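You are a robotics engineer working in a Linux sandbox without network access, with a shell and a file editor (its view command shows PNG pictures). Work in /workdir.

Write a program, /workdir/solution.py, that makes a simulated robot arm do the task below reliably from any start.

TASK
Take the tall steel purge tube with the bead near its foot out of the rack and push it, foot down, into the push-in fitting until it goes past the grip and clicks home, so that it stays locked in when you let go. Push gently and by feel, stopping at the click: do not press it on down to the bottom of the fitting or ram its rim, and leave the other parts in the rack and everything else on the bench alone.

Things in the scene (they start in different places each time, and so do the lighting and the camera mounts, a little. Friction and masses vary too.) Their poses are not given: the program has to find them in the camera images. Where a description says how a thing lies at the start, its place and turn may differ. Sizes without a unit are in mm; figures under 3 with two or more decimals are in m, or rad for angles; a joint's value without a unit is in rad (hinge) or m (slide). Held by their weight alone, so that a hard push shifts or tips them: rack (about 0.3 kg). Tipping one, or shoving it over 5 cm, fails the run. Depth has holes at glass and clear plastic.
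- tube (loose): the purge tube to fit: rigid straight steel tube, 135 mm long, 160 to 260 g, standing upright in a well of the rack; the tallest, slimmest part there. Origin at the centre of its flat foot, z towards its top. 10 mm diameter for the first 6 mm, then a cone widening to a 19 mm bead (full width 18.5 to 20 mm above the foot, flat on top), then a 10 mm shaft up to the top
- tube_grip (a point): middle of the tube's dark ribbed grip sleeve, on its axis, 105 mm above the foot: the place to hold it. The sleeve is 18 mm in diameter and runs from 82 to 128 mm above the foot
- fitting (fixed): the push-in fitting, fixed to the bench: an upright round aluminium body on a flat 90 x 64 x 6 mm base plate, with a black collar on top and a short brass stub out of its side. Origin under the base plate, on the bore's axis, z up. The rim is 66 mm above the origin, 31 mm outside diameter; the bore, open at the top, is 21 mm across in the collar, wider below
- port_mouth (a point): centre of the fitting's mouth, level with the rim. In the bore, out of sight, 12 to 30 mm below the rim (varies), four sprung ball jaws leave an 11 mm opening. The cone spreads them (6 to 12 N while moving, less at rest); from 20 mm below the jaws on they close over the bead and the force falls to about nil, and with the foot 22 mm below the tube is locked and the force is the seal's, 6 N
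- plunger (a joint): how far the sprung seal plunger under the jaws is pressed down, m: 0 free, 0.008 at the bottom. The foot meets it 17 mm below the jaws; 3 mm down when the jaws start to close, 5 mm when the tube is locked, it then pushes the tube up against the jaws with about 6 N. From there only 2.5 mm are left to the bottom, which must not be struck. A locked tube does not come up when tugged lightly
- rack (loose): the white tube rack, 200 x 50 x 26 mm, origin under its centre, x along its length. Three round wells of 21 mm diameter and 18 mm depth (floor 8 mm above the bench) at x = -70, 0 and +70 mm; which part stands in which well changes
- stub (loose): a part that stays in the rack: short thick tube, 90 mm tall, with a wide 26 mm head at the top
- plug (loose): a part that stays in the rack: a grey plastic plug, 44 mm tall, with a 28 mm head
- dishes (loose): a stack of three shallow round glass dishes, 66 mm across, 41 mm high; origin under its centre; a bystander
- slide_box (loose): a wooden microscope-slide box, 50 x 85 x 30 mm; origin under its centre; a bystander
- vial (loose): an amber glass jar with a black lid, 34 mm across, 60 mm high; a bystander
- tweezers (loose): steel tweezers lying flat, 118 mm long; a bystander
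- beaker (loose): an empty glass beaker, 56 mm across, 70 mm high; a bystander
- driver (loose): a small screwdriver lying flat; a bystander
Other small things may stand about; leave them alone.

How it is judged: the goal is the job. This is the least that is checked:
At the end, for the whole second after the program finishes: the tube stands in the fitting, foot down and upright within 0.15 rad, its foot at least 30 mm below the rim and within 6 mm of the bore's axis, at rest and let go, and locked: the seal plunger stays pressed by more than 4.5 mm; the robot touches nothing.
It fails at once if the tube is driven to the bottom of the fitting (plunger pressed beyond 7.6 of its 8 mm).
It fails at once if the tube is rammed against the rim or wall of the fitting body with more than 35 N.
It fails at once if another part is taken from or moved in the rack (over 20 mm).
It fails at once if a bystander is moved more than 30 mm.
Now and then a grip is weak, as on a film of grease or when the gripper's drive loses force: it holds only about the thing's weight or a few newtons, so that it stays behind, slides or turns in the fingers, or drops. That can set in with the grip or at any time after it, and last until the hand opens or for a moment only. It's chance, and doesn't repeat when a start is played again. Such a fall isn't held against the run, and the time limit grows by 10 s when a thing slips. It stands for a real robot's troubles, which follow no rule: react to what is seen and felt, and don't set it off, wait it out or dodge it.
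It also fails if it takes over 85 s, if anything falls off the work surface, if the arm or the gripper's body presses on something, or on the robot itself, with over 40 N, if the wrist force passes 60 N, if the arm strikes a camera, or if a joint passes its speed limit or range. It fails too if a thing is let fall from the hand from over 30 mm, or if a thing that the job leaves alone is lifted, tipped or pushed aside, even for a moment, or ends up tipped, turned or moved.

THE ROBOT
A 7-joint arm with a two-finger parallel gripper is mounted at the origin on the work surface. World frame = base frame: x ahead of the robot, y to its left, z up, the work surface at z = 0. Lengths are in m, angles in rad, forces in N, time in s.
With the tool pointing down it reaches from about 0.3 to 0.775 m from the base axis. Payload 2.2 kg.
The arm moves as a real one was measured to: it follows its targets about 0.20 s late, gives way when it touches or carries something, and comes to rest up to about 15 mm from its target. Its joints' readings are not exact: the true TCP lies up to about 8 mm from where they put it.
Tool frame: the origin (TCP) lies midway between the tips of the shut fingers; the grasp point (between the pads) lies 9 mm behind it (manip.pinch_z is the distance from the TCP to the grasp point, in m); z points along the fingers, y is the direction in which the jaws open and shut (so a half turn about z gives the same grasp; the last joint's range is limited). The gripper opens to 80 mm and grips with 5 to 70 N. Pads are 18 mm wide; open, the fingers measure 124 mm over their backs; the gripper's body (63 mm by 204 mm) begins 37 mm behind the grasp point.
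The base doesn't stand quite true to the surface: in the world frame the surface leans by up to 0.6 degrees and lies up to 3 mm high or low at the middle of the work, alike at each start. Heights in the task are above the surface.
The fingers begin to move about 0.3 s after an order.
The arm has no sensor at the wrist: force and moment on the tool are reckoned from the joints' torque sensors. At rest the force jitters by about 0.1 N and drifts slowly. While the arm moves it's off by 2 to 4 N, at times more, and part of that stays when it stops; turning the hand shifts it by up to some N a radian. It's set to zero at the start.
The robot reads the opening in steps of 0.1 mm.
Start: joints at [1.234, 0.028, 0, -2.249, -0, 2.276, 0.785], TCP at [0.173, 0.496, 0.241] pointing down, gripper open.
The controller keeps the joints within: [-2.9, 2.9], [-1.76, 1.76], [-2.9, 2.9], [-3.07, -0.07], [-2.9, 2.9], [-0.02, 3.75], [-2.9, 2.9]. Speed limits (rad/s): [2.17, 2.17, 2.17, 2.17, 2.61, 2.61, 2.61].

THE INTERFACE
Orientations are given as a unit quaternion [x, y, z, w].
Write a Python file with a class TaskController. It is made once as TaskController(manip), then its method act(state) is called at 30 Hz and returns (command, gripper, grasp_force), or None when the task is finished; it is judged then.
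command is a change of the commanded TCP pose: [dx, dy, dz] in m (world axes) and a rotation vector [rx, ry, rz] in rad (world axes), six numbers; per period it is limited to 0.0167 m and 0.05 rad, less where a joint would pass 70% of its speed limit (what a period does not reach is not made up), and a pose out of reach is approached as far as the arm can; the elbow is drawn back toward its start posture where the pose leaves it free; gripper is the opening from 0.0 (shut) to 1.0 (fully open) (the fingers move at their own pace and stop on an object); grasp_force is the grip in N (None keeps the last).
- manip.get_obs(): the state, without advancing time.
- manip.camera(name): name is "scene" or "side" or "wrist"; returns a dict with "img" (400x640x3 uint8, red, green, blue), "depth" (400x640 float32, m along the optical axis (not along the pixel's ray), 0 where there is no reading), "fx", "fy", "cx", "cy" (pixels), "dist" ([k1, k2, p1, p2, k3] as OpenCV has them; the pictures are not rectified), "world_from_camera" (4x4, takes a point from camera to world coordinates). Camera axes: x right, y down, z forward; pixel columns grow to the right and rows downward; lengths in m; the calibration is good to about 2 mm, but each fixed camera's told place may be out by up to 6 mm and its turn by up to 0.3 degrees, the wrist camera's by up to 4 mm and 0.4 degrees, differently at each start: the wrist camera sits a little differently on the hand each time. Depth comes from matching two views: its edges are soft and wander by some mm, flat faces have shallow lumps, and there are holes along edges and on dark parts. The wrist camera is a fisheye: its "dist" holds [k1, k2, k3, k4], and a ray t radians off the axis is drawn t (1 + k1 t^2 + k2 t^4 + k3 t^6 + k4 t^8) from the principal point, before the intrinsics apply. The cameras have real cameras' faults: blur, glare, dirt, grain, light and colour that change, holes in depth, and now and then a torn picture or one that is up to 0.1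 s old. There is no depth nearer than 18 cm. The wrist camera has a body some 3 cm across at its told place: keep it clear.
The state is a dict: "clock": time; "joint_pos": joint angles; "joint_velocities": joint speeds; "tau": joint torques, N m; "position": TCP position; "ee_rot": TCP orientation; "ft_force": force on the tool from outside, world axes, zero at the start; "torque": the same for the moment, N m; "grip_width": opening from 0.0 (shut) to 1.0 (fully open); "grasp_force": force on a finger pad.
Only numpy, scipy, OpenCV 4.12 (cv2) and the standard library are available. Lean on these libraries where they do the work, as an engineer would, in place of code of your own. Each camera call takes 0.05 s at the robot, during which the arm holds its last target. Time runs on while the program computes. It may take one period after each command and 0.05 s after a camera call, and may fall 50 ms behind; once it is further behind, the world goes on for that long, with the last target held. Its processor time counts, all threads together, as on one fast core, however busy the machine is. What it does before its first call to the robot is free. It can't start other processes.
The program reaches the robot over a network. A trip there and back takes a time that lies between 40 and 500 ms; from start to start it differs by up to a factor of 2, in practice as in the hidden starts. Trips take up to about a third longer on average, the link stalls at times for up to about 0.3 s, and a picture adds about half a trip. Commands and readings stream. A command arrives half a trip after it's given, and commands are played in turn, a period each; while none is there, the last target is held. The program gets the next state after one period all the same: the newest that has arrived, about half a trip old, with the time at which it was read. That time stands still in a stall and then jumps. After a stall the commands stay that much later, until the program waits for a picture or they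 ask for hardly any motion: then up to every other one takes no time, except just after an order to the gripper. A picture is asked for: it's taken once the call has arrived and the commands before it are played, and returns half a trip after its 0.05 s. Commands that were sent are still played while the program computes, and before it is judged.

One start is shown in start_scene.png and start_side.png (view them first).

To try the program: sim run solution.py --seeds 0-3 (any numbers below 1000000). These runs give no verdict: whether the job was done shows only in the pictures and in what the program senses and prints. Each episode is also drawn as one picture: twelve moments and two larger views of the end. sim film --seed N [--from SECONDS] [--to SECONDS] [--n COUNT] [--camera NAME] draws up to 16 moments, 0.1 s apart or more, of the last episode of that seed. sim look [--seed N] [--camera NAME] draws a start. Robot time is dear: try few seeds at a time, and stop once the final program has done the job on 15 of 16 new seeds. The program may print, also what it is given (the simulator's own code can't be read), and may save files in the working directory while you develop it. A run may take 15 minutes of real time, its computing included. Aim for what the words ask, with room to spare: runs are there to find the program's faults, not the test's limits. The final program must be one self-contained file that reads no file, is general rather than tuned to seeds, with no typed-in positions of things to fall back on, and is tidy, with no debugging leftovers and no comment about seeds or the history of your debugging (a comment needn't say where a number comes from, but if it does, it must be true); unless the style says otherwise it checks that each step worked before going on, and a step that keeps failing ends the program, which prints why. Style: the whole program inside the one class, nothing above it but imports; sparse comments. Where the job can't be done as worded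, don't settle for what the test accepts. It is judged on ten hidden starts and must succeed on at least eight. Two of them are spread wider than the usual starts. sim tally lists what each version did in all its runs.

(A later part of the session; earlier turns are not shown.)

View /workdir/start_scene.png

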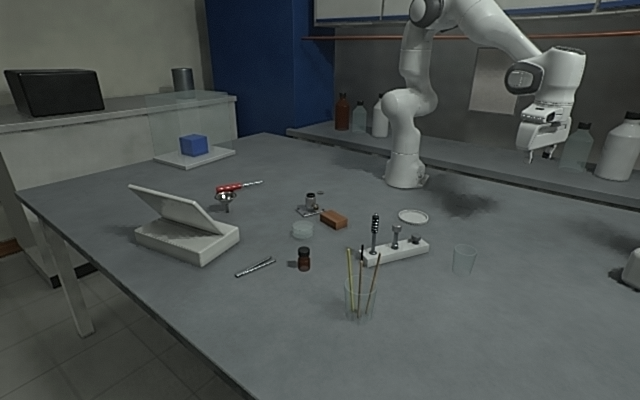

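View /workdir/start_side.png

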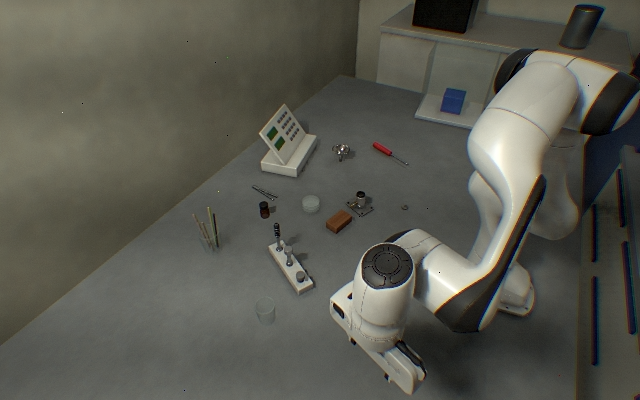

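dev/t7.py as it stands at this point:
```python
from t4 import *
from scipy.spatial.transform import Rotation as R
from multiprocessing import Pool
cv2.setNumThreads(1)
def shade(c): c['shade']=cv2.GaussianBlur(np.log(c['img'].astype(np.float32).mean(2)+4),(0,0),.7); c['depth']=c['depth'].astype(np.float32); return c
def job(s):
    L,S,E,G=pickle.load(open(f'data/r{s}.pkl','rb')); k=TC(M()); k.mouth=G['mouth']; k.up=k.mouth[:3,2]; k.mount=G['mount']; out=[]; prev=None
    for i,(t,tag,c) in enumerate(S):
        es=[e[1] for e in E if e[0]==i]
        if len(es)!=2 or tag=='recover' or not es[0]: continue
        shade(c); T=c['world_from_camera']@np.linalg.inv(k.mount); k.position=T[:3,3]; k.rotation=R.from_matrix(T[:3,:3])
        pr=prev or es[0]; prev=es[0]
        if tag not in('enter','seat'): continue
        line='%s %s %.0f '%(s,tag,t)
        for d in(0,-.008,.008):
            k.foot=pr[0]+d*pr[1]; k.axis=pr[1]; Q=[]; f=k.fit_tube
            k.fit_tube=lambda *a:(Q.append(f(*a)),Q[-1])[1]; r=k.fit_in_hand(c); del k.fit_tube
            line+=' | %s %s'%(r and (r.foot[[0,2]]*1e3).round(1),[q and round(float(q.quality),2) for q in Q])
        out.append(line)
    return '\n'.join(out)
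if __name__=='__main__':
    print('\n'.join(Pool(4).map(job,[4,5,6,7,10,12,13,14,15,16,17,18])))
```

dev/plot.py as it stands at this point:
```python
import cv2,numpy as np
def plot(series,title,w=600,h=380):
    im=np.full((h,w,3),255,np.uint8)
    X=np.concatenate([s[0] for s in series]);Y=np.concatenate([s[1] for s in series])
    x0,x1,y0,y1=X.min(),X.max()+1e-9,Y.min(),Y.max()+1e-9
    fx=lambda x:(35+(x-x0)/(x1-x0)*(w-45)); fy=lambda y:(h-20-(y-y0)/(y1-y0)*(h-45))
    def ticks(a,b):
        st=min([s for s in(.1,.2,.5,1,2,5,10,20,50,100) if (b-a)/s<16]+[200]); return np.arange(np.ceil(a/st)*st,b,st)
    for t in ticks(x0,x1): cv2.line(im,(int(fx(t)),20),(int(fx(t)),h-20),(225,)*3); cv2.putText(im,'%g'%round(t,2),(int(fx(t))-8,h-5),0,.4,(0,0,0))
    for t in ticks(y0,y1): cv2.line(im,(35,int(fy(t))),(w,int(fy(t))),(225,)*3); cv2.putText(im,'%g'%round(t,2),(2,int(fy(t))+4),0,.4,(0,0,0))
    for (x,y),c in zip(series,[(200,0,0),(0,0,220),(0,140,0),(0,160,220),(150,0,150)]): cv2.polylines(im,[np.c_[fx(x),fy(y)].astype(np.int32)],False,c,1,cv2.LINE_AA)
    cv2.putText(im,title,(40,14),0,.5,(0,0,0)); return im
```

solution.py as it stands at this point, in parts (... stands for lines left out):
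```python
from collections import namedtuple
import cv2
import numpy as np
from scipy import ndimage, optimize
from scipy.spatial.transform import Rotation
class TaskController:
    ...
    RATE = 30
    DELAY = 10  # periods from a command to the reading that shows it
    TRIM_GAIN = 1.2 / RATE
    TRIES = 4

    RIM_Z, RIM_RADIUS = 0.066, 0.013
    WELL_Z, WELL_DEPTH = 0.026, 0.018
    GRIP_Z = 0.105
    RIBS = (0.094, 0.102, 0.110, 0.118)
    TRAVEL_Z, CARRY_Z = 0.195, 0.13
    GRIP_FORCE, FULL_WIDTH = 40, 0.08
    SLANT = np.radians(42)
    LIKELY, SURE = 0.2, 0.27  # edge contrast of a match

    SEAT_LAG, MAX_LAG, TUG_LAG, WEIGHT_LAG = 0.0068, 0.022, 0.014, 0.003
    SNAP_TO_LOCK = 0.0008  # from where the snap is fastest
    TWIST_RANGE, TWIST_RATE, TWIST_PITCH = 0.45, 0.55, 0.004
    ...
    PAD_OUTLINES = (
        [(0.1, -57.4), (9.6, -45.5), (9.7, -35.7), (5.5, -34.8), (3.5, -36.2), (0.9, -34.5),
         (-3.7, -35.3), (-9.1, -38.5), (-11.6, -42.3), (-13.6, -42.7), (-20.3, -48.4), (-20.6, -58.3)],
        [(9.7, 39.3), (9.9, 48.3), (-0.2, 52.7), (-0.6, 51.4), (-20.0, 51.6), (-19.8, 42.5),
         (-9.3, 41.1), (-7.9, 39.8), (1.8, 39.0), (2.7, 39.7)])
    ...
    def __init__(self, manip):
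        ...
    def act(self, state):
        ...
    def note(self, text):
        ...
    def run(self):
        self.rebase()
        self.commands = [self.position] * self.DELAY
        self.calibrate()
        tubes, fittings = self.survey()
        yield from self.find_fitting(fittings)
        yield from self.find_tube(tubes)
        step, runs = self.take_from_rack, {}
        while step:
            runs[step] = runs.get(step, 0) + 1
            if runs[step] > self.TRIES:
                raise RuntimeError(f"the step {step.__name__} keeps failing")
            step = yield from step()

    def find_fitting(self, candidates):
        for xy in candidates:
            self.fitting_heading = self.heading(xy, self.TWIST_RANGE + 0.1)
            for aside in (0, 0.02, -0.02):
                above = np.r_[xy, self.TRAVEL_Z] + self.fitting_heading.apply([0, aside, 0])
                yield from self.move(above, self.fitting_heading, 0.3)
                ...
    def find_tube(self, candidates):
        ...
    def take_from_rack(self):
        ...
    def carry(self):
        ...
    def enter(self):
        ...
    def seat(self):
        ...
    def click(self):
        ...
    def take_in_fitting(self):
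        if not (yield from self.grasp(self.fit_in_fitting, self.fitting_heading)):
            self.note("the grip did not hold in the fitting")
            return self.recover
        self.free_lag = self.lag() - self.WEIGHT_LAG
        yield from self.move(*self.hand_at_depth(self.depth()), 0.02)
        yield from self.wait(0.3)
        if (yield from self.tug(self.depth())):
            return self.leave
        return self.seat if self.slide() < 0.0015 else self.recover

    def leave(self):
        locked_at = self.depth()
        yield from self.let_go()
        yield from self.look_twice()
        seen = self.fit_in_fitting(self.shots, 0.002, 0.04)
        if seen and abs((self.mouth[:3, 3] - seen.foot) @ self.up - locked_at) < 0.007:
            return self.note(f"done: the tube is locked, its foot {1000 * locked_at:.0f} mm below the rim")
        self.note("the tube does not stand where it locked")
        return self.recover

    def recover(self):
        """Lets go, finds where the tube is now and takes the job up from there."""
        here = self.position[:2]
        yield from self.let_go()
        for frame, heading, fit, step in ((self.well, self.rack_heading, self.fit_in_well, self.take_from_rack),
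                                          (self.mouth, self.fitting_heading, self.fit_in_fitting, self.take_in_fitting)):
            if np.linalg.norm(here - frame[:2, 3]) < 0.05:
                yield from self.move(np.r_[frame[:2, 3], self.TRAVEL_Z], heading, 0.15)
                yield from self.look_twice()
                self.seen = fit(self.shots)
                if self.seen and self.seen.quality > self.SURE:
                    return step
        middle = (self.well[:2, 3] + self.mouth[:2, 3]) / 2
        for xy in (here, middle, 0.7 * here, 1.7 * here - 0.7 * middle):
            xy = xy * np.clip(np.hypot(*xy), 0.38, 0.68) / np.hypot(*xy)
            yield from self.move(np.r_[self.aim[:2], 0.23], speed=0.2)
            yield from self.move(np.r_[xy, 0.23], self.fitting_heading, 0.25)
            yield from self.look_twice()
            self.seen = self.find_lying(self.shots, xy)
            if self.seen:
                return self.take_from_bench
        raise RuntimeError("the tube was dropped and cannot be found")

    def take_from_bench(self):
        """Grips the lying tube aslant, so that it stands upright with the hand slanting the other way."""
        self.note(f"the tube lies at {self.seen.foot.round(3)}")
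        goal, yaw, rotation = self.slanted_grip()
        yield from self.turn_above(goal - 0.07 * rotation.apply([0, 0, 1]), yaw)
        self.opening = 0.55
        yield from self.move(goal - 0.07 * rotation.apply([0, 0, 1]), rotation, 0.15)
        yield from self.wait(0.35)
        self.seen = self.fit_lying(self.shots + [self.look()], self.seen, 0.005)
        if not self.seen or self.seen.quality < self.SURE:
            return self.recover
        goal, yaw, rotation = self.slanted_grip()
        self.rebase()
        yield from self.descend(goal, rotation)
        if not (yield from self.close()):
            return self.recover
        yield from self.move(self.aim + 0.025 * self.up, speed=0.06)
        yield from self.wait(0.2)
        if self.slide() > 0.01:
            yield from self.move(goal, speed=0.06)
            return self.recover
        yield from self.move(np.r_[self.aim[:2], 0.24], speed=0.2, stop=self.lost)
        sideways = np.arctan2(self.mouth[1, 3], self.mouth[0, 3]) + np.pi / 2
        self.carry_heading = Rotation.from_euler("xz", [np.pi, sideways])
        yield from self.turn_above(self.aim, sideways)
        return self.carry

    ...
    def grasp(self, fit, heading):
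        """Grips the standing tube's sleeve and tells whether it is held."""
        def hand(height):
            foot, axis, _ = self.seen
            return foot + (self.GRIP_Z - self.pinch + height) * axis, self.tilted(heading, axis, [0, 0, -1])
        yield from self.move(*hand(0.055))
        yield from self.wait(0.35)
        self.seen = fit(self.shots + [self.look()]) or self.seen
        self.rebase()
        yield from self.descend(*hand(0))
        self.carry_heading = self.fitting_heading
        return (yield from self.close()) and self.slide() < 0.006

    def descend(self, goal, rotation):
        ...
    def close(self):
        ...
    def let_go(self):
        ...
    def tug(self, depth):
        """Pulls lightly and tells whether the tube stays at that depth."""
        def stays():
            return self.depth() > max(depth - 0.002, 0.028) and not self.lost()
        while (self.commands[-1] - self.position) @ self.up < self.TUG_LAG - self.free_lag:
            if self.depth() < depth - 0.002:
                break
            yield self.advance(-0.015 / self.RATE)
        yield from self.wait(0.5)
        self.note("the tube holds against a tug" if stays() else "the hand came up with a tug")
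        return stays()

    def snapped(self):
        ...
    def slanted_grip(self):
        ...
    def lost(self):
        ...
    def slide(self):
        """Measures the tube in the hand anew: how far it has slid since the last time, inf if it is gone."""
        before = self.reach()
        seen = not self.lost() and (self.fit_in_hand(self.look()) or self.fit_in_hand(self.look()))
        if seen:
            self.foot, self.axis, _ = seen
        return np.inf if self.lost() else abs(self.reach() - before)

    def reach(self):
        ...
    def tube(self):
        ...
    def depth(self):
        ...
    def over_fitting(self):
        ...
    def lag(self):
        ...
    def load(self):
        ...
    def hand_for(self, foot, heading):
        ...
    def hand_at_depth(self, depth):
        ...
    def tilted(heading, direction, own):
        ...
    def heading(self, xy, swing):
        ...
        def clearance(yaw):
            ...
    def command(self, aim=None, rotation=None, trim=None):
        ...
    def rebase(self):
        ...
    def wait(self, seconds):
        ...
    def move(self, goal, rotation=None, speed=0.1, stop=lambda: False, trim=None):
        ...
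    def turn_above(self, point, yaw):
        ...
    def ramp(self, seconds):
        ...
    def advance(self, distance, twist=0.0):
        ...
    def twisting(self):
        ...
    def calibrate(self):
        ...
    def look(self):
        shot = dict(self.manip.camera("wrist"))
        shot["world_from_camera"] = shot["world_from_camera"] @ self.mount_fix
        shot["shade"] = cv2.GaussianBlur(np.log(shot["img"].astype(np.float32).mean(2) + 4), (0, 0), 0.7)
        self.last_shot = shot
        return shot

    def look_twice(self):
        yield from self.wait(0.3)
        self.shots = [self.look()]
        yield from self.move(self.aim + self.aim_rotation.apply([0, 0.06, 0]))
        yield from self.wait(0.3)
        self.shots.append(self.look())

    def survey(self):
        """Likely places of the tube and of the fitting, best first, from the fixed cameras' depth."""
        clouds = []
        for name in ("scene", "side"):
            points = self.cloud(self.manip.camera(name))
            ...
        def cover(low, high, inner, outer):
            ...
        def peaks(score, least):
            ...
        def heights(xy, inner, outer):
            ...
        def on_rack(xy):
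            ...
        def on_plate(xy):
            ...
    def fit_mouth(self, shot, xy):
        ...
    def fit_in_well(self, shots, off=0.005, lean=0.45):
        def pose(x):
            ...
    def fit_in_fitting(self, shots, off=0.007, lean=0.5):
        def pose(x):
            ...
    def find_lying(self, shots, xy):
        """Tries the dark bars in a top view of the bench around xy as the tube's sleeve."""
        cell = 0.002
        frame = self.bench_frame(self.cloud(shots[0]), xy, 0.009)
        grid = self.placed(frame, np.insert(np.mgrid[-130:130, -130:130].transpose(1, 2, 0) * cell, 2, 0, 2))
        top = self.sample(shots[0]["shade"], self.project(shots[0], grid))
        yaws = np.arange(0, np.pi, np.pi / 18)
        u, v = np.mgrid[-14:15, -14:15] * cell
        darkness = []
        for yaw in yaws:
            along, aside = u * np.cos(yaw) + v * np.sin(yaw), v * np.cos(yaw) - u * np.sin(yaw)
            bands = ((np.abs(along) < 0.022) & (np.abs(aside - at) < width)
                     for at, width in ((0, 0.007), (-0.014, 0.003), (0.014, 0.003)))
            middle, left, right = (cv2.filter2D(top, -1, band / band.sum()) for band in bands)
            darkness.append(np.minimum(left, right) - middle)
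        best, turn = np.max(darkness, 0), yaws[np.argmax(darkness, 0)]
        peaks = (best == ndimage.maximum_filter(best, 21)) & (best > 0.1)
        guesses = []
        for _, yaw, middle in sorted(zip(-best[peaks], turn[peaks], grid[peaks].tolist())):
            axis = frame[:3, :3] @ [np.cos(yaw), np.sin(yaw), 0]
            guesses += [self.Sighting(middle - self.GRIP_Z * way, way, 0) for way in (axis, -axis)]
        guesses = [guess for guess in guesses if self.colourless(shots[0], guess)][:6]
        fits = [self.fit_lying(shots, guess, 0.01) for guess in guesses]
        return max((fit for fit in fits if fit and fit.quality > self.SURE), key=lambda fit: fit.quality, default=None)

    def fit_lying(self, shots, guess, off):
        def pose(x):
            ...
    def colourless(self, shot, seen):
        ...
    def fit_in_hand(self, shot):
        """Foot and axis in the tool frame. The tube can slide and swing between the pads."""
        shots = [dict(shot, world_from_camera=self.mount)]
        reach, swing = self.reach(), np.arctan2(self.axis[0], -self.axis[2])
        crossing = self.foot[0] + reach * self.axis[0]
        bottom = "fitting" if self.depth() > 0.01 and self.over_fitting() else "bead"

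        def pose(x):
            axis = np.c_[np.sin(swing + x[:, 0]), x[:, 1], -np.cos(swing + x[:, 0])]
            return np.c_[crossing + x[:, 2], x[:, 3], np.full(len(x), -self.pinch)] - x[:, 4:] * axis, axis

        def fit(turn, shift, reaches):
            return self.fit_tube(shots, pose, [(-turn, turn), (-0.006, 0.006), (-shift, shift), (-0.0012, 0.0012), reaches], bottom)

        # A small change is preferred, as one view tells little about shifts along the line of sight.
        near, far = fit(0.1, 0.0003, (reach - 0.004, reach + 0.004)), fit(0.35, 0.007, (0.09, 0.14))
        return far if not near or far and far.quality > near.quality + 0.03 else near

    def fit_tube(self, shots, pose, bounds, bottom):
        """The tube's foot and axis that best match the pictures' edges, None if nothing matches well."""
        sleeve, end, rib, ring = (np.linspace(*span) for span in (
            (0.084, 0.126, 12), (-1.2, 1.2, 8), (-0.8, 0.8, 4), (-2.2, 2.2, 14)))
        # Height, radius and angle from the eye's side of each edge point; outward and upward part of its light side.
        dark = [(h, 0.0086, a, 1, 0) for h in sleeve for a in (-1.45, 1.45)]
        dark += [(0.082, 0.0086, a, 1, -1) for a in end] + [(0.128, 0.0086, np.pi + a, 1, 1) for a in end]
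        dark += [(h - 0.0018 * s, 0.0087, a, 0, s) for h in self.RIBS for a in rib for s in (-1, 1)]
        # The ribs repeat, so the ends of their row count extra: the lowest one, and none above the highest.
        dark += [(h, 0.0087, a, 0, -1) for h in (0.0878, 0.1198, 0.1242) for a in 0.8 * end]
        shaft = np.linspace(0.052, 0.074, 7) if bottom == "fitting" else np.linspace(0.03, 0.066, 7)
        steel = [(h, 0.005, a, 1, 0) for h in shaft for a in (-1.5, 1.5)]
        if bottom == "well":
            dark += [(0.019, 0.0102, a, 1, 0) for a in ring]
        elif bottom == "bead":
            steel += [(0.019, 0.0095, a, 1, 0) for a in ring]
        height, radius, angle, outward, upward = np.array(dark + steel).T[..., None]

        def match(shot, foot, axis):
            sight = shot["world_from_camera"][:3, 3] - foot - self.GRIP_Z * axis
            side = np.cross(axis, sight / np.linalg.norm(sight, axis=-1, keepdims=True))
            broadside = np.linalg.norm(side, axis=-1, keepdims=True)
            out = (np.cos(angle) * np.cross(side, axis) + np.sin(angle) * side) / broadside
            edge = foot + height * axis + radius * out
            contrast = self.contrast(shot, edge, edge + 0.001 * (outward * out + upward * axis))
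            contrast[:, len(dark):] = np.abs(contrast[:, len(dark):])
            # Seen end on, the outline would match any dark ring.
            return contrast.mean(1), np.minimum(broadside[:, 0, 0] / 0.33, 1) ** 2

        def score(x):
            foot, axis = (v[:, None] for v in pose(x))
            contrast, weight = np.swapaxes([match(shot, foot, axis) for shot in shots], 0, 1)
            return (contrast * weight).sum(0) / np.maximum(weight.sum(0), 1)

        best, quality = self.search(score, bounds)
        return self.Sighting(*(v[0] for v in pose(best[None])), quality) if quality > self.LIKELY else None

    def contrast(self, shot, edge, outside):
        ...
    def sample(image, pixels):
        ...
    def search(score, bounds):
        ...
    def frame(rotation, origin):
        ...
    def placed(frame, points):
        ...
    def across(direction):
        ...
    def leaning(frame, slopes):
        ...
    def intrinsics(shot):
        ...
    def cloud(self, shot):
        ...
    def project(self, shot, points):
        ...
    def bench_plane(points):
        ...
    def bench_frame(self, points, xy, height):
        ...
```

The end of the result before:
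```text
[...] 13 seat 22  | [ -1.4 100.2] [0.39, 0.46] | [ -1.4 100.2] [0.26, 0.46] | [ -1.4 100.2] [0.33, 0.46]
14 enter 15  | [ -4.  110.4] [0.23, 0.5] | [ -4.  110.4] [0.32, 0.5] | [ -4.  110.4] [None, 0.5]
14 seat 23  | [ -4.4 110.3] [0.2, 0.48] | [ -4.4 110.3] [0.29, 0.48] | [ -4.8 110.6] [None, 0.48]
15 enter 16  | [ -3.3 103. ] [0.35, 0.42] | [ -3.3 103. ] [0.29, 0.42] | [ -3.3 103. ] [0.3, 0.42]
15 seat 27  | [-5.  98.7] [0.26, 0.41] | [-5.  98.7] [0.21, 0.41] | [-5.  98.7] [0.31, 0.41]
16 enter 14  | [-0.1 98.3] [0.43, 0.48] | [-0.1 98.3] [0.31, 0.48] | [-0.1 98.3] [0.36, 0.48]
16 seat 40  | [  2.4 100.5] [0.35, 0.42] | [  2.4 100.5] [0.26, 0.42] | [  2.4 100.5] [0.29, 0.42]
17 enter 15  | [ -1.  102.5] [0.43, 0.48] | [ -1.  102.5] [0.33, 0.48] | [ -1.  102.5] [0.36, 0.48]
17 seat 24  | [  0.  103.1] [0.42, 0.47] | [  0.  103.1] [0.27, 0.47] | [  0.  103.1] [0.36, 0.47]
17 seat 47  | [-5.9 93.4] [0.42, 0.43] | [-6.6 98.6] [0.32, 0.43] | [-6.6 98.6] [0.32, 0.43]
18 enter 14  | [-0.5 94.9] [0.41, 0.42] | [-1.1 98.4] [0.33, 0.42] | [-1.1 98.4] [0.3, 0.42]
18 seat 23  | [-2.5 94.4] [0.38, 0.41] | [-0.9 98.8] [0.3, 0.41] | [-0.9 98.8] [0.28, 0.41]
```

```bash
cd /workdir; cat > dev/t8.py <<'E'
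from t7 import *
from plot import plot
Pa=[];Pb=[];Pc=[]
for s in (4,5,6,7,10,12,13,15,16,17,18):
    L,S,E,G=pickle.load(open(f'data/r{s}.pkl','rb')); k=TC(M()); k.mount=G['mount']
    i=[i for i,x in enumerate(S) if x[1]=='take_from_rack']; w=[e[1] for e in E if e[0]==i[0]][0]; c=shade(S[i[1]][2])
    T=np.linalg.inv(c['world_from_camera']@np.linalg.inv(k.mount)); k.foot=k.placed(T,w[0]); k.axis=T[:3,:3]@w[1]; reach=k.reach(); cr=k.foot[0]+reach*k.axis[0]
    c=shade(dict([x for x in S if x[1]=='enter' or 0][0][2] if s!=12 else S[i[2]][2],world_from_camera=k.mount))
    def pose(x):
        a=np.c_[np.sin(x[:,0]),x[:,1],-np.cos(x[:,0])]; return np.c_[cr+x[:,3]*0,x[:,2],np.full(len(x),-.0088)]-x[:,3:]*a,a
    ft,ax,q=k.fit_tube([c],pose,[(-.06,.06),(-.006,.006),(-.0012,.0012),(reach-.004,reach+.004)],'bead'); k.foot,k.axis=ft,ax; print(s,round(reach*1e3,1),round(k.reach()*1e3,1),round(cr*1e3,1))
    eye=k.mount[:3,3]; side=np.cross(ax,eye-ft); side/=np.linalg.norm(side); front=np.cross(side,ax)
    h=np.arange(.07,.135,.0002); a=np.linspace(-.8,.8,9)
    for aa,P_ in((np.array([-.1,0,.1]),Pa),(np.array([-.9,.9]),Pc)):
        P=ft+h[:,None,None]*ax+.0087*(np.cos(aa)[:,None]*front+np.sin(aa)[:,None]*side); P_.append(k.sample(c['shade'],k.project(c,P)).mean(1))
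    r=np.arange(-.013,.013,.0002); Pb.append([k.sample(c['shade'],k.project(c,ft+np.linspace(a,b,12)[:,None]*ax+r[:,None,None]*side)).mean(1) for a,b in((.086,.094),(.12,.126))])
cv2.imwrite('pics/a.png',np.hstack([plot([(h*1e3,np.mean(Pa,0)),(h*1e3,np.mean(Pc,0))],'along',1100,500),plot([(r*1e3,p) for p in np.mean(Pb,0)],'across',700,500)]))
E
python3 dev/t8.py
```

View /workdir/pics/a.png

```text
4 104.3 103.6 -1.2
5 104.8 104.2 -0.1
6 103.4 102.5 -2.3
7 104.6 104.5 -1.8
10 104.7 103.3 1.4
12 105.1 104.8 0.8
13 104.4 103.9 0.7
15 106.0 105.0 -0.9
16 103.8 103.2 1.1
17 104.4 102.5 0.9
18 104.4 103.4 -0.1
```

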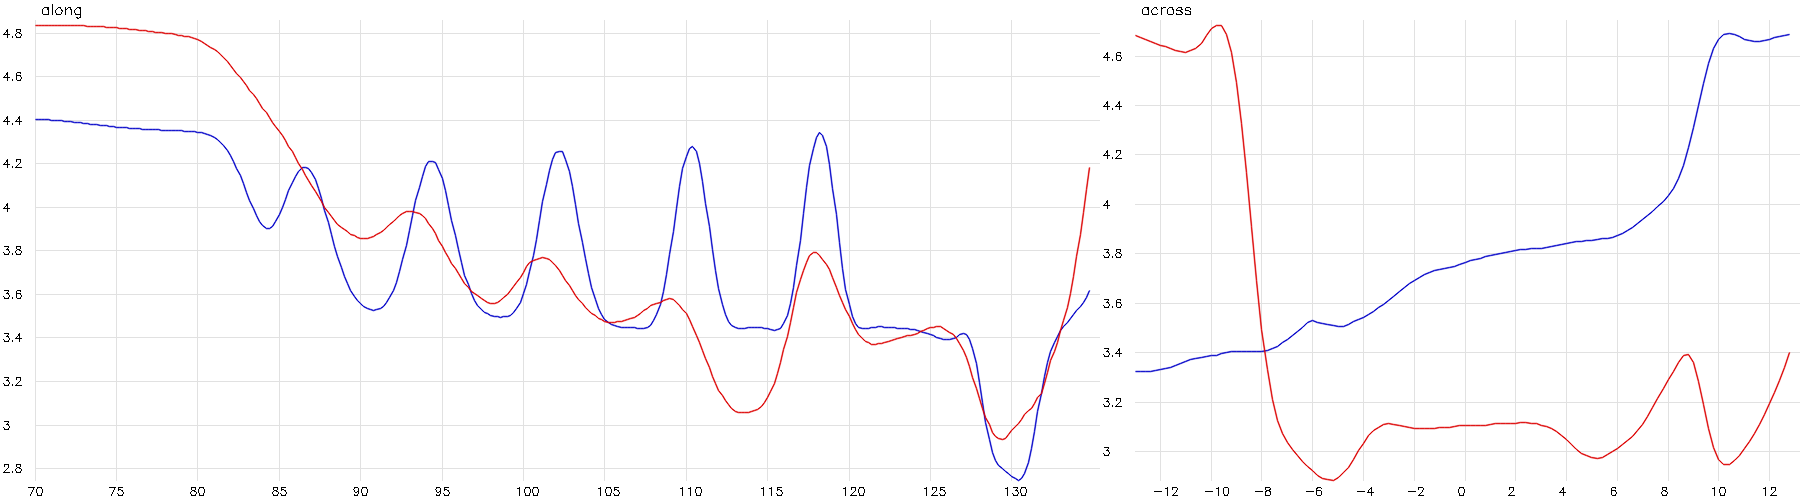

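```bash
cd /workdir; cat > dev/t9.py <<'E'
from t7 import *
import sys
src=open('solution.py').read()
def make(rr,h0,w,rs,neg):
    s=src.replace("0.0087",str(rr)).replace("(0.094, 0.102, 0.110, 0.118)",str(tuple(h0+.008*np.arange(1,5)))).replace("0.0018 * s",f"{w} * s").replace("0.0086",str(rs)).replace("(0.0878, 0.1198, 0.1242)",str([h0+w,h0+.032+w]+[h0+.04-w]*neg))
    g={}; exec(s,g); return g['TaskController']
D=[]
for s in (4,5,6,7,10,13,15,16,17,18):
    L,S,E,G=pickle.load(open(f'data/r{s}.pkl','rb')); k=TC(M()); k.mount=G['mount']
    i=[i for i,x in enumerate(S) if x[1]=='take_from_rack']; w=[e[1] for e in E if e[0]==i[0]][0]; c=S[i[1]][2]
    T=np.linalg.inv(c['world_from_camera']@np.linalg.inv(k.mount)); k.foot=k.placed(T,w[0]); k.axis=T[:3,:3]@w[1]; reach=k.reach(); cr=k.foot[0]+reach*k.axis[0]
    D.append((shade(dict([x for x in S if x[1]=='enter'][0][2],world_from_camera=k.mount)),reach,cr))
def job(p):
    k=make(*p)(M()); o=[]
    for c,reach,cr in D:
        def pose(x):
            a=np.c_[np.sin(x[:,0]),x[:,1],-np.cos(x[:,0])]; return np.c_[cr+x[:,4],x[:,2],np.full(len(x),-.0088)]-x[:,3:4]*a,a
        r=[]
        for sh,re in((.0003,.004),(.007,.012)):
            k.foot,k.axis,q=k.fit_tube([c],pose,[(-.1,.1),(-.006,.006),(-.0012,.0012),(reach-re,reach+re),(-sh,sh)],'bead'); r+=[(k.reach()-reach)*1e3,q]
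        o.append(r)
    return p,np.mean(o,0).round(3),np.std(o,0).round(3)
for r in Pool(4).map(job,[(.0087,.086,.0018,.0086,1),(.0087,.086,.0013,.0086,1),(.0092,.087,.0013,.0086,1),(.0092,.087,.0013,.009,1),(.0087,.086,.0013,.0082,1),(.0083,.0855,.0013,.0082,1),(.0087,.086,.0013,.0086,0),(.0087,.086,.001,.0086,1)]): print(*r)
E
OMP_NUM_THREADS=1 OPENBLAS_NUM_THREADS=1 python3 dev/t9.py
```

```text
(0.0087, 0.086, 0.0018, 0.0086, 1) [-0.384  0.396  5.295  0.434] [0.484 0.036 1.504 0.036]
(0.0087, 0.086, 0.0013, 0.0086, 1) [-0.531  0.404  4.595  0.439] [0.509 0.034 1.305 0.034]
(0.0092, 0.087, 0.0013, 0.0086, 1) [-0.351  0.396  4.798  0.435] [0.503 0.033 1.423 0.036]
(0.0092, 0.087, 0.0013, 0.009, 1) [-0.378  0.375  5.786  0.421] [0.437 0.029 1.193 0.038]
(0.0087, 0.086, 0.0013, 0.0082, 1) [-0.61   0.428  3.414  0.447] [0.533 0.032 1.101 0.034]
(0.0083, 0.0855, 0.0013, 0.0082, 1) [-0.433  0.433  3.737  0.452] [0.562 0.033 1.649 0.033]
(0.0087, 0.086, 0.0013, 0.0086, 0) [-0.537  0.433  4.54   0.47 ] [0.527 0.036 1.248 0.033]
(0.0087, 0.086, 0.001, 0.0086, 1) [-0.687  0.396  4.338  0.428] [0.467 0.032 1.249 0.031]
```

```bash
cd /workdir; sed -i 's/map(job,\[.*\])): print/map(job,[(.0087,.086,.0013,.008,1),(.0087,.086,.0013,.0077,1),(.0085,.086,.0014,.008,1),(.009,.0865,.0013,.008,1)]): print/' dev/t9.py; export OMP_NUM_THREADS=1 OPENBLAS_NUM_THREADS=1; python3 dev/t9.py
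sed -i 's/0\.0086/0.008/g; s/0\.0018 \* s/0.0013 * s/; s/(0.0878, 0.1198, 0.1242)/(0.0873, 0.1193, 0.1247)/; s/near.quality + 0.03/near.quality + 0.045/' solution.py; python3 dev/t7.py
cat > dev/t10.py <<'E'
from t7 import *
def job(s):
    L,S,E,G=pickle.load(open(f'data/r{s}.pkl','rb')); k=TC(M()); k.mouth=G['mouth']; k.well=G['well']; k.up=k.mouth[:3,2]; o=[]; k.LIKELY=0
    f=lambda r:'%.1f %s %s q%.2f'%((k.mouth[:3,3]-r.foot)@k.up*1e3,((r.foot-k.mouth[:3,3])[:2]*1e3).round(1),r.axis[:2].round(2),r.quality)
    sh=[shade(c) for t,tag,c in S if tag=='leave']
    if len(sh)>=2 and s>13: o+=['leave '+f(k.fit_in_fitting(sh[:2],.002,.04))+' hand %.1f'%([l['depth'] for l in L if l['tag']=='leave'][0]*1e3),'  wide '+f(k.fit_in_fitting(sh[:2]))]
    sh=[shade(c) for t,tag,c in S if tag=='recover']
    if len(sh)>=2: o+=['recover '+f(k.fit_in_fitting(sh[:2]))]
    sh=[shade(c) for t,tag,c in S if tag=='find_fitting'][-1:]; o+=['empty '+f(k.fit_in_fitting(sh))]
    sh=[shade(c) for t,tag,c in S if tag=='find_tube'][:1]+[shade(c) for t,tag,c in S if tag=='take_from_rack'][:1]; r=k.fit_in_well(sh); o+=['well q%.2f %s'%(r.quality,np.degrees(r.axis-k.well[:3,2])[:2].round(1))]
    return str(s)+' '+' | '.join(o)
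print('\n'.join(Pool(4).map(job,[8,10,14,15,16,17,18,9])))
E
python3 dev/t10.py
```

```text
(0.0087, 0.086, 0.0018, 0.0086, 1) [-0.384  0.396  5.295  0.434] [0.484 0.036 1.504 0.036]
(0.0087, 0.086, 0.0013, 0.0086, 1) [-0.531  0.404  4.595  0.439] [0.509 0.034 1.305 0.034]
(0.0092, 0.087, 0.0013, 0.0086, 1) [-0.351  0.396  4.798  0.435] [0.503 0.033 1.423 0.036]
(0.0092, 0.087, 0.0013, 0.009, 1) [-0.378  0.375  5.786  0.421] [0.437 0.029 1.193 0.038]
(0.0087, 0.086, 0.0013, 0.0082, 1) [-0.61   0.428  3.414  0.447] [0.533 0.032 1.101 0.034]
(0.0083, 0.0855, 0.0013, 0.0082, 1) [-0.433  0.433  3.737  0.452] [0.562 0.033 1.649 0.033]
(0.0087, 0.086, 0.0013, 0.0086, 0) [-0.537  0.433  4.54   0.47 ] [0.527 0.036 1.248 0.033]
(0.0087, 0.086, 0.001, 0.0086, 1) [-0.687  0.396  4.338  0.428] [0.467 0.032 1.249 0.031]
4 enter 14  | [-1.6 94.8] [0.41, 0.43] | [-1.2 97.5] [0.3, 0.43] | [-1.2 97.5] [0.34, 0.43]
4 seat 23  | [-2.2 94.7] [0.41, 0.43] | [-1.8 99.6] [0.29, 0.43] | [-1.8 99.6] [0.32, 0.43]
5 enter 14  | [ 0.7 94.3] [0.42, 0.44] | [ -0.5 100.2] [0.33, 0.44] | [ -0.5 100.2] [0.33, 0.44]
5 seat 22  | [ 0.4 94.4] [0.41, 0.43] | [  1.3 100.2] [0.27, 0.43] | [  1.3 100.2] [0.3, 0.43]
6 enter 15  | [-3.  94.4] [0.38, 0.38] | [-2.9 97.2] [0.25, 0.38] | [-2.9 97.2] [0.29, 0.38]
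6 enter 21  | [-3.7 93.8] [0.4, 0.4] | [-3.4 93.9] [0.27, 0.4] | [-3.4 93.9] [0.3, 0.4]
6 seat 31  | [-4.1 94.3] [0.36, 0.37] | [-2.7 98.8] [0.23, 0.37] | [-2.7 98.8] [0.28, 0.37]
7 enter 15  | [-2.8 94.8] [0.43, 0.44] | [-2.2 99.3] [0.33, 0.44] | [-2.2 99.3] [0.3, 0.44]
7 seat 24  | [-3.8 95. ] [0.41, 0.43] | [ -3.3 100.1] [0.27, 0.43] | [ -3.3 100.1] [0.29, 0.43]
10 enter 15  | [ 1.1 94.9] [0.45, 0.46] | [ 0.9 99.7] [0.32, 0.46] | [ 0.9 99.7] [0.33, 0.46]
10 seat 25  | [-0.1 94.6] [0.41, 0.42] | [ -0.1 100. ] [0.24, 0.42] | [ -0.1 100. ] [0.28, 0.42]
12 enter 15  | [ 0.3 99.2] [0.49, 0.5] | [ 0.4 99.7] [0.5, 0.5] | [ 0.1 99.8] [0.3, 0.5]
12 seat 24  | [-0.  99.9] [0.48, 0.49] | [ -1.  101.7] [0.28, 0.49] | [ -1.  101.7] [0.32, 0.49]
13 enter 14  | [-0.1 94.9] [0.44, 0.45] | [-0.6 98.2] [0.31, 0.45] | [-0.6 98.2] [0.34, 0.45]
13 seat 22  | [-1.1 94.9] [0.43, 0.46] | [ -0.4 100.1] [0.27, 0.46] | [ -0.4 100.1] [0.31, 0.46]
14 enter 15  | [ -3.8 109.6] [0.25, 0.49] | [ -3.8 109.6] [0.31, 0.49] | [ -3.8 109.6] [None, 0.49]
14 seat 23  | [ -3.8 110.3] [0.21, 0.47] | [ -3.8 110.3] [0.28, 0.47] | [ -4.2 110.1] [None, 0.47]
15 enter 16  | [-1.5 96.1] [0.41, 0.43] | [-0.6 99.6] [0.31, 0.43] | [-0.6 99.6] [0.33, 0.43]
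15 seat 27  | [-4.  98.6] [0.31, 0.43] | [-4.  98.6] [None, 0.43] | [-4.  98.6] [0.37, 0.43]
16 enter 14  | [ 0.6 94.7] [0.48, 0.49] | [ 0.5 97.1] [0.32, 0.49] | [ 0.5 97.1] [0.36, 0.49]
16 seat 40  | [  4.4 100.1] [0.4, 0.44] | [  4.4 100.1] [0.3, 0.44] | [  4.4 100.1] [0.3, 0.44]
17 enter 15  | [ 0.4 94.1] [0.49, 0.52] | [-0.4 97.8] [0.35, 0.52] | [-0.4 97.8] [0.37, 0.52]
17 seat 24  | [-0.1 94. ] [0.46, 0.5] | [-1.1 97.7] [0.29, 0.5] | [-1.1 97.7] [0.36, 0.5]
17 seat 47  | [-6.2 93. ] [0.44, 0.44] | [-6.3 94.2] [0.33, 0.44] | [-6.3 94.2] [0.31, 0.44]
18 enter 14  | [-0.4 94.7] [0.43, 0.43] | [-0.2 94.4] [0.32, 0.43] | [-0.2 94.4] [0.29, 0.43]
18 seat 23  | [-0.6 95. ] [0.4, 0.41] | [-1.7 97.2] [0.28, 0.41] | [-1.7 97.2] [0.27, 0.41]
8 recover 52.3 [ 11.  -18.7] [-0.09  0.4 ] q0.14 | empty 26.6 [-15.1  15.6] [ 0.39 -0.34] q0.18 | well q0.45 [-0.6  0.8]
10 recover 47.1 [ 0.8 -0.1] [-0.03  0.02] q0.36 | empty 54.8 [-5.4 13.9] [-0.01 -0.22] q0.18 | well q0.41 [-0.1 -0.1]
14 leave 41.6 [-0.1 -3. ] [-0.03  0.03] q0.33 hand 28.5 |   wide 41.0 [-2.7 -1.1] [-0.    0.01] q0.34 | recover 43.5 [-1.2  0.3] [-0.03 -0.01] q0.39 | empty 51.6 [ -1.6 -19.8] [0.14 0.24] q0.16 | well q0.43 [-0.5  0.3]
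15 leave 44.3 [-1.6 -2.9] [-0.01  0.02] q0.32 hand 48.9 |   wide 44.6 [-2.4 -3.9] [-0.    0.03] q0.32 | empty 55.5 [  0.8 -12.7] [0.09 0.17] q0.21 | well q0.43 [-0.7  0.4]
16 leave 43.0 [-0.2 -0.6] [-0.03  0.  ] q0.42 hand 42.7 |   wide 42.8 [ 0.2 -0.7] [-0.03  0.  ] q0.42 | recover 28.1 [-7.  -2.8] [0.37 0.04] q0.35 | empty 39.4 [-21.6 -12.1] [0.39 0.17] q0.18 | well q0.49 [-0.7  0.5]
17 leave 43.6 [-0.1 -0.6] [-0.02  0.04] q0.44 hand 42.0 |   wide 43.5 [-0.6 -0.1] [-0.02  0.03] q0.44 | recover 31.1 [1.2 6.2] [-0.13 -0.38] q0.51 | empty 47.1 [-23.9 -13.1] [0.36 0.14] q0.21 | well q0.45 [-0.9  0.1]
18 recover 24.3 [-4.4 -4.8] [ 0.42 -0.08] q0.25 | empty 51.8 [-16.3  -4.3] [0.21 0.2 ] q0.21 | well q0.38 [-0.8  0.1]
9 recover 47.0 [27.3 16.3] [-0.41 -0.41] q0.11 | empty 47.3 [ -2.8 -10.9] [0.16 0.24] q0.17 | well q0.39 [-0.8  0.4]
```

```bash
cd /workdir; python3 - <<'E'
s=open('solution.py').read()
def rep(a,b,n=1):
    global s
    assert s.count(a)==n,(s.count(a),a); s=s.replace(a,b)
rep('''        before = self.reach()
''','''        before = self.foot + self.GRIP_Z * self.axis
''')
rep("else abs(self.reach() - before)","else np.hypot(*(self.foot + self.GRIP_Z * self.axis - before)[::2])")
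rep("(yield from self.close()) and self.slide() < 0.006","(yield from self.close()) and self.slide() < np.inf")
rep("        if self.slide() > 0.01:\n","        if self.slide() > 0.015:\n")
rep('''    def look_twice(self):
        yield from self.wait(0.3)
        self.shots = [self.look()]
        yield from self.move(self.aim + self.aim_rotation.apply([0, 0.06, 0]))
        yield from self.wait(0.3)
        self.shots.append(self.look())
''','''    def look_twice(self, place, heading, asides=(0, 0.06)):
        self.shots = []
        for aside in asides:
            yield from self.move(place + heading.apply([0, aside, 0]), heading, 0.2)
            yield from self.wait(0.3)
            self.shots.append(self.look())
''')
rep('''        yield from self.look_twice()
        seen = self.fit_in_fitting(self.shots, 0.002, 0.04)
        if seen and abs((self.mouth[:3, 3] - seen.foot) @ self.up - locked_at) < 0.007:
''','''        yield from self.look_twice(self.aim, self.aim_rotation)
        seen = self.fit_in_fitting(self.shots, 0.002, 0.05)
        if seen and seen.quality > self.SURE and (self.mouth[:3, 3] - seen.foot) @ self.up > max(locked_at - 0.008, 0.03):
''')
rep("< 0.05:\n                yield from self.move(np.r_[frame[:2, 3], self.TRAVEL_Z], heading, 0.15)\n                yield from self.look_twice()\n","< 0.075:\n                yield from self.look_twice(np.r_[frame[:2, 3], self.TRAVEL_Z], heading, (-0.09, 0.06))\n")
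rep('''            yield from self.move(np.r_[xy, 0.23], self.fitting_heading, 0.25)
            yield from self.look_twice()
''','''            yield from self.look_twice(np.r_[xy, 0.23], self.fitting_heading)
''')
rep('''            axis = frame[:3, :3] @ [np.cos(yaw), np.sin(yaw), 0]
            guesses +=''','''            if np.sum(np.linalg.norm(self.standing_points[:, :2] - middle[:2], axis=1) < 0.008) > 5:
                continue
            axis = frame[:3, :3] @ [np.cos(yaw), np.sin(yaw), 0]
            guesses +=''')
rep('''        if not stays() ''','',0)
rep('''        self.note("the tube holds against a tug" if stays() else "the hand came up with a tug")
        return stays()
''','''        if stays():
            return True
        self.note("the hand came up with a tug")
        while self.load() < 0.001 and self.depth() < depth and not self.lost():
            yield self.advance(0.012 / self.RATE)
        return False
''')
rep('''        if (yield from self.tug(self.depth())):
            return self.leave
        return self.seat if self.slide() < 0.0015 else self.recover
''','''        locked = yield from self.tug(self.depth())
        return self.leave if locked else self.seat if self.followed else self.recover
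''')
rep('''        self.note("the hand came up with a tug")
''','''        self.followed = self.slide() < 0.0015
        self.note("the tube came up with a tug" if self.followed else "the tube slid in the fingers")
''')
open('solution.py','w').write(s)
E
cat > dev/t11.py <<'E'
from t7 import *
def job(a):
    s,i=a
    L,S,E,G=pickle.load(open(f'data/r{s}.pkl','rb')); k=TC(M()); k.mouth=G['mouth']; k.up=k.mouth[:3,2]; k.standing_points=np.zeros((1,3))
    sh=[shade(c) for t,tag,c in S if tag=='recover'][i:i+2]; Q=[]; f=k.fit_lying
    k.fit_lying=lambda *a:(Q.append((a[1],f(*a))),Q[-1][1])[1]
    xy=(sh[0]['world_from_camera']@np.linalg.inv(G['mount']))[:2,3]; r=k.find_lying(sh,xy)
    im=sh[0]['img'][...,::-1].copy()
    for g,q in Q:
        u=k.project(sh[0],np.array([g.foot+.082*g.axis,g.foot+.128*g.axis])).astype(int); cv2.line(im,u[0].tolist(),u[1].tolist(),(0,255,0))
    return (s,i,[q and round(float(q.quality),2) for g,q in Q],r and r.foot.round(3)),im
R_=Pool(4).map(job,[(8,0),(9,0),(11,0),(11,2),(11,4),(18,2)])
for r,im in R_: print(r)
cv2.imwrite('pics/a.png',np.vstack([np.hstack([im for r,im in R_[i:i+3]]) for i in(0,3)]))
L=pickle.load(open(f'data/r11.pkl','rb'))[0]
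for l in [l for l in L if 46<l['st']['clock']<50][::6]: print(round(l['st']['clock'],1),round(l['depth']*1e3,1),round(l['lag']*1e3,1),(l['off']*1e3).round(1),l['st']['ft_force'].round(1))
E
python3 dev/t11.py
```

View /workdir/pics/a.png

```text
(8, 0, [None, None, None, None, None, 0.2], None)
(9, 0, [None, None, 0.41, 0.34, None, None], array([ 0.646, -0.044,  0.011]))
(11, 0, [None, None, 0.21, None, None, None], None)
(11, 2, [None, None, None, None, None, None], None)
(11, 4, [None, None, None, None, 0.31, 0.4], array([ 0.539, -0.055,  0.02 ]))
(18, 2, [None, None, None, None, None, None], None)
46.0 -27.2 -0.6 [-6.5  1.7 -0.1] [ 1.   0.6 -3. ]
46.2 -24.5 -0.6 [-6.6  2.1 -0.2] [ 1.3  0.5 -2.8]
46.4 -21.8 -0.5 [-6.6  2.6 -0.2] [ 1.7  0.3 -2.7]
46.6 -18.9 -0.6 [-6.2  2.9 -0.2] [ 2.2  0.6 -2.2]
46.8 -16.0 -0.7 [-5.8  3.2 -0.2] [ 1.8  0.7 -1.5]
47.0 -12.9 -0.9 [-5.1  3.6 -0.2] [ 1.7  0.5 -1.1]
47.2 -9.8 -1.2 [-4.5  4.2 -0.2] [ 1.9  0.4 -0.5]
47.4 -6.8 -1.5 [-4.1  4.8 -0.2] [ 1.   0.5 -0.1]
47.6 -3.9 -1.5 [-3.4  4.7 -0.2] [ 0.8  1.3 -0.2]
47.8 -1.6 -2.0 [-2.5  3.6 -0.1] [ 1.   1.6 -0.3]
48.0 0.2 -2.0 [-1.7  2.1 -0.1] [ 1.2  2.4 -0.3]
48.2 2.0 -2.0 [-1.1  0.8 -0. ] [ 1.2  2.2 -0.8]
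48.4 3.9 -2.1 [-0.7 -0.1 -0. ] [1.  2.5 0.1]
48.6 5.7 -2.2 [-0.4 -0.8  0. ] [1.2 2.6 0.1]
48.8 7.0 -1.6 [-0.3 -1.6  0. ] [0.7 2.8 1.2]
49.0 7.2 0.0 [-0.4 -2.3  0. ] [0.6 3.  2.2]
49.2 7.3 1.7 [-0.4 -2.7  0.1] [0.5 3.2 3.3]
49.4 7.3 3.4 [-0.3 -2.8  0.1] [0.3 3.3 4.2]
49.6 7.4 5.2 [-0.2 -2.9  0.1] [0.  3.4 5.2]
49.8 7.4 6.6 [-0.2 -2.9  0.1] [-0.4  3.4  5.8]
```

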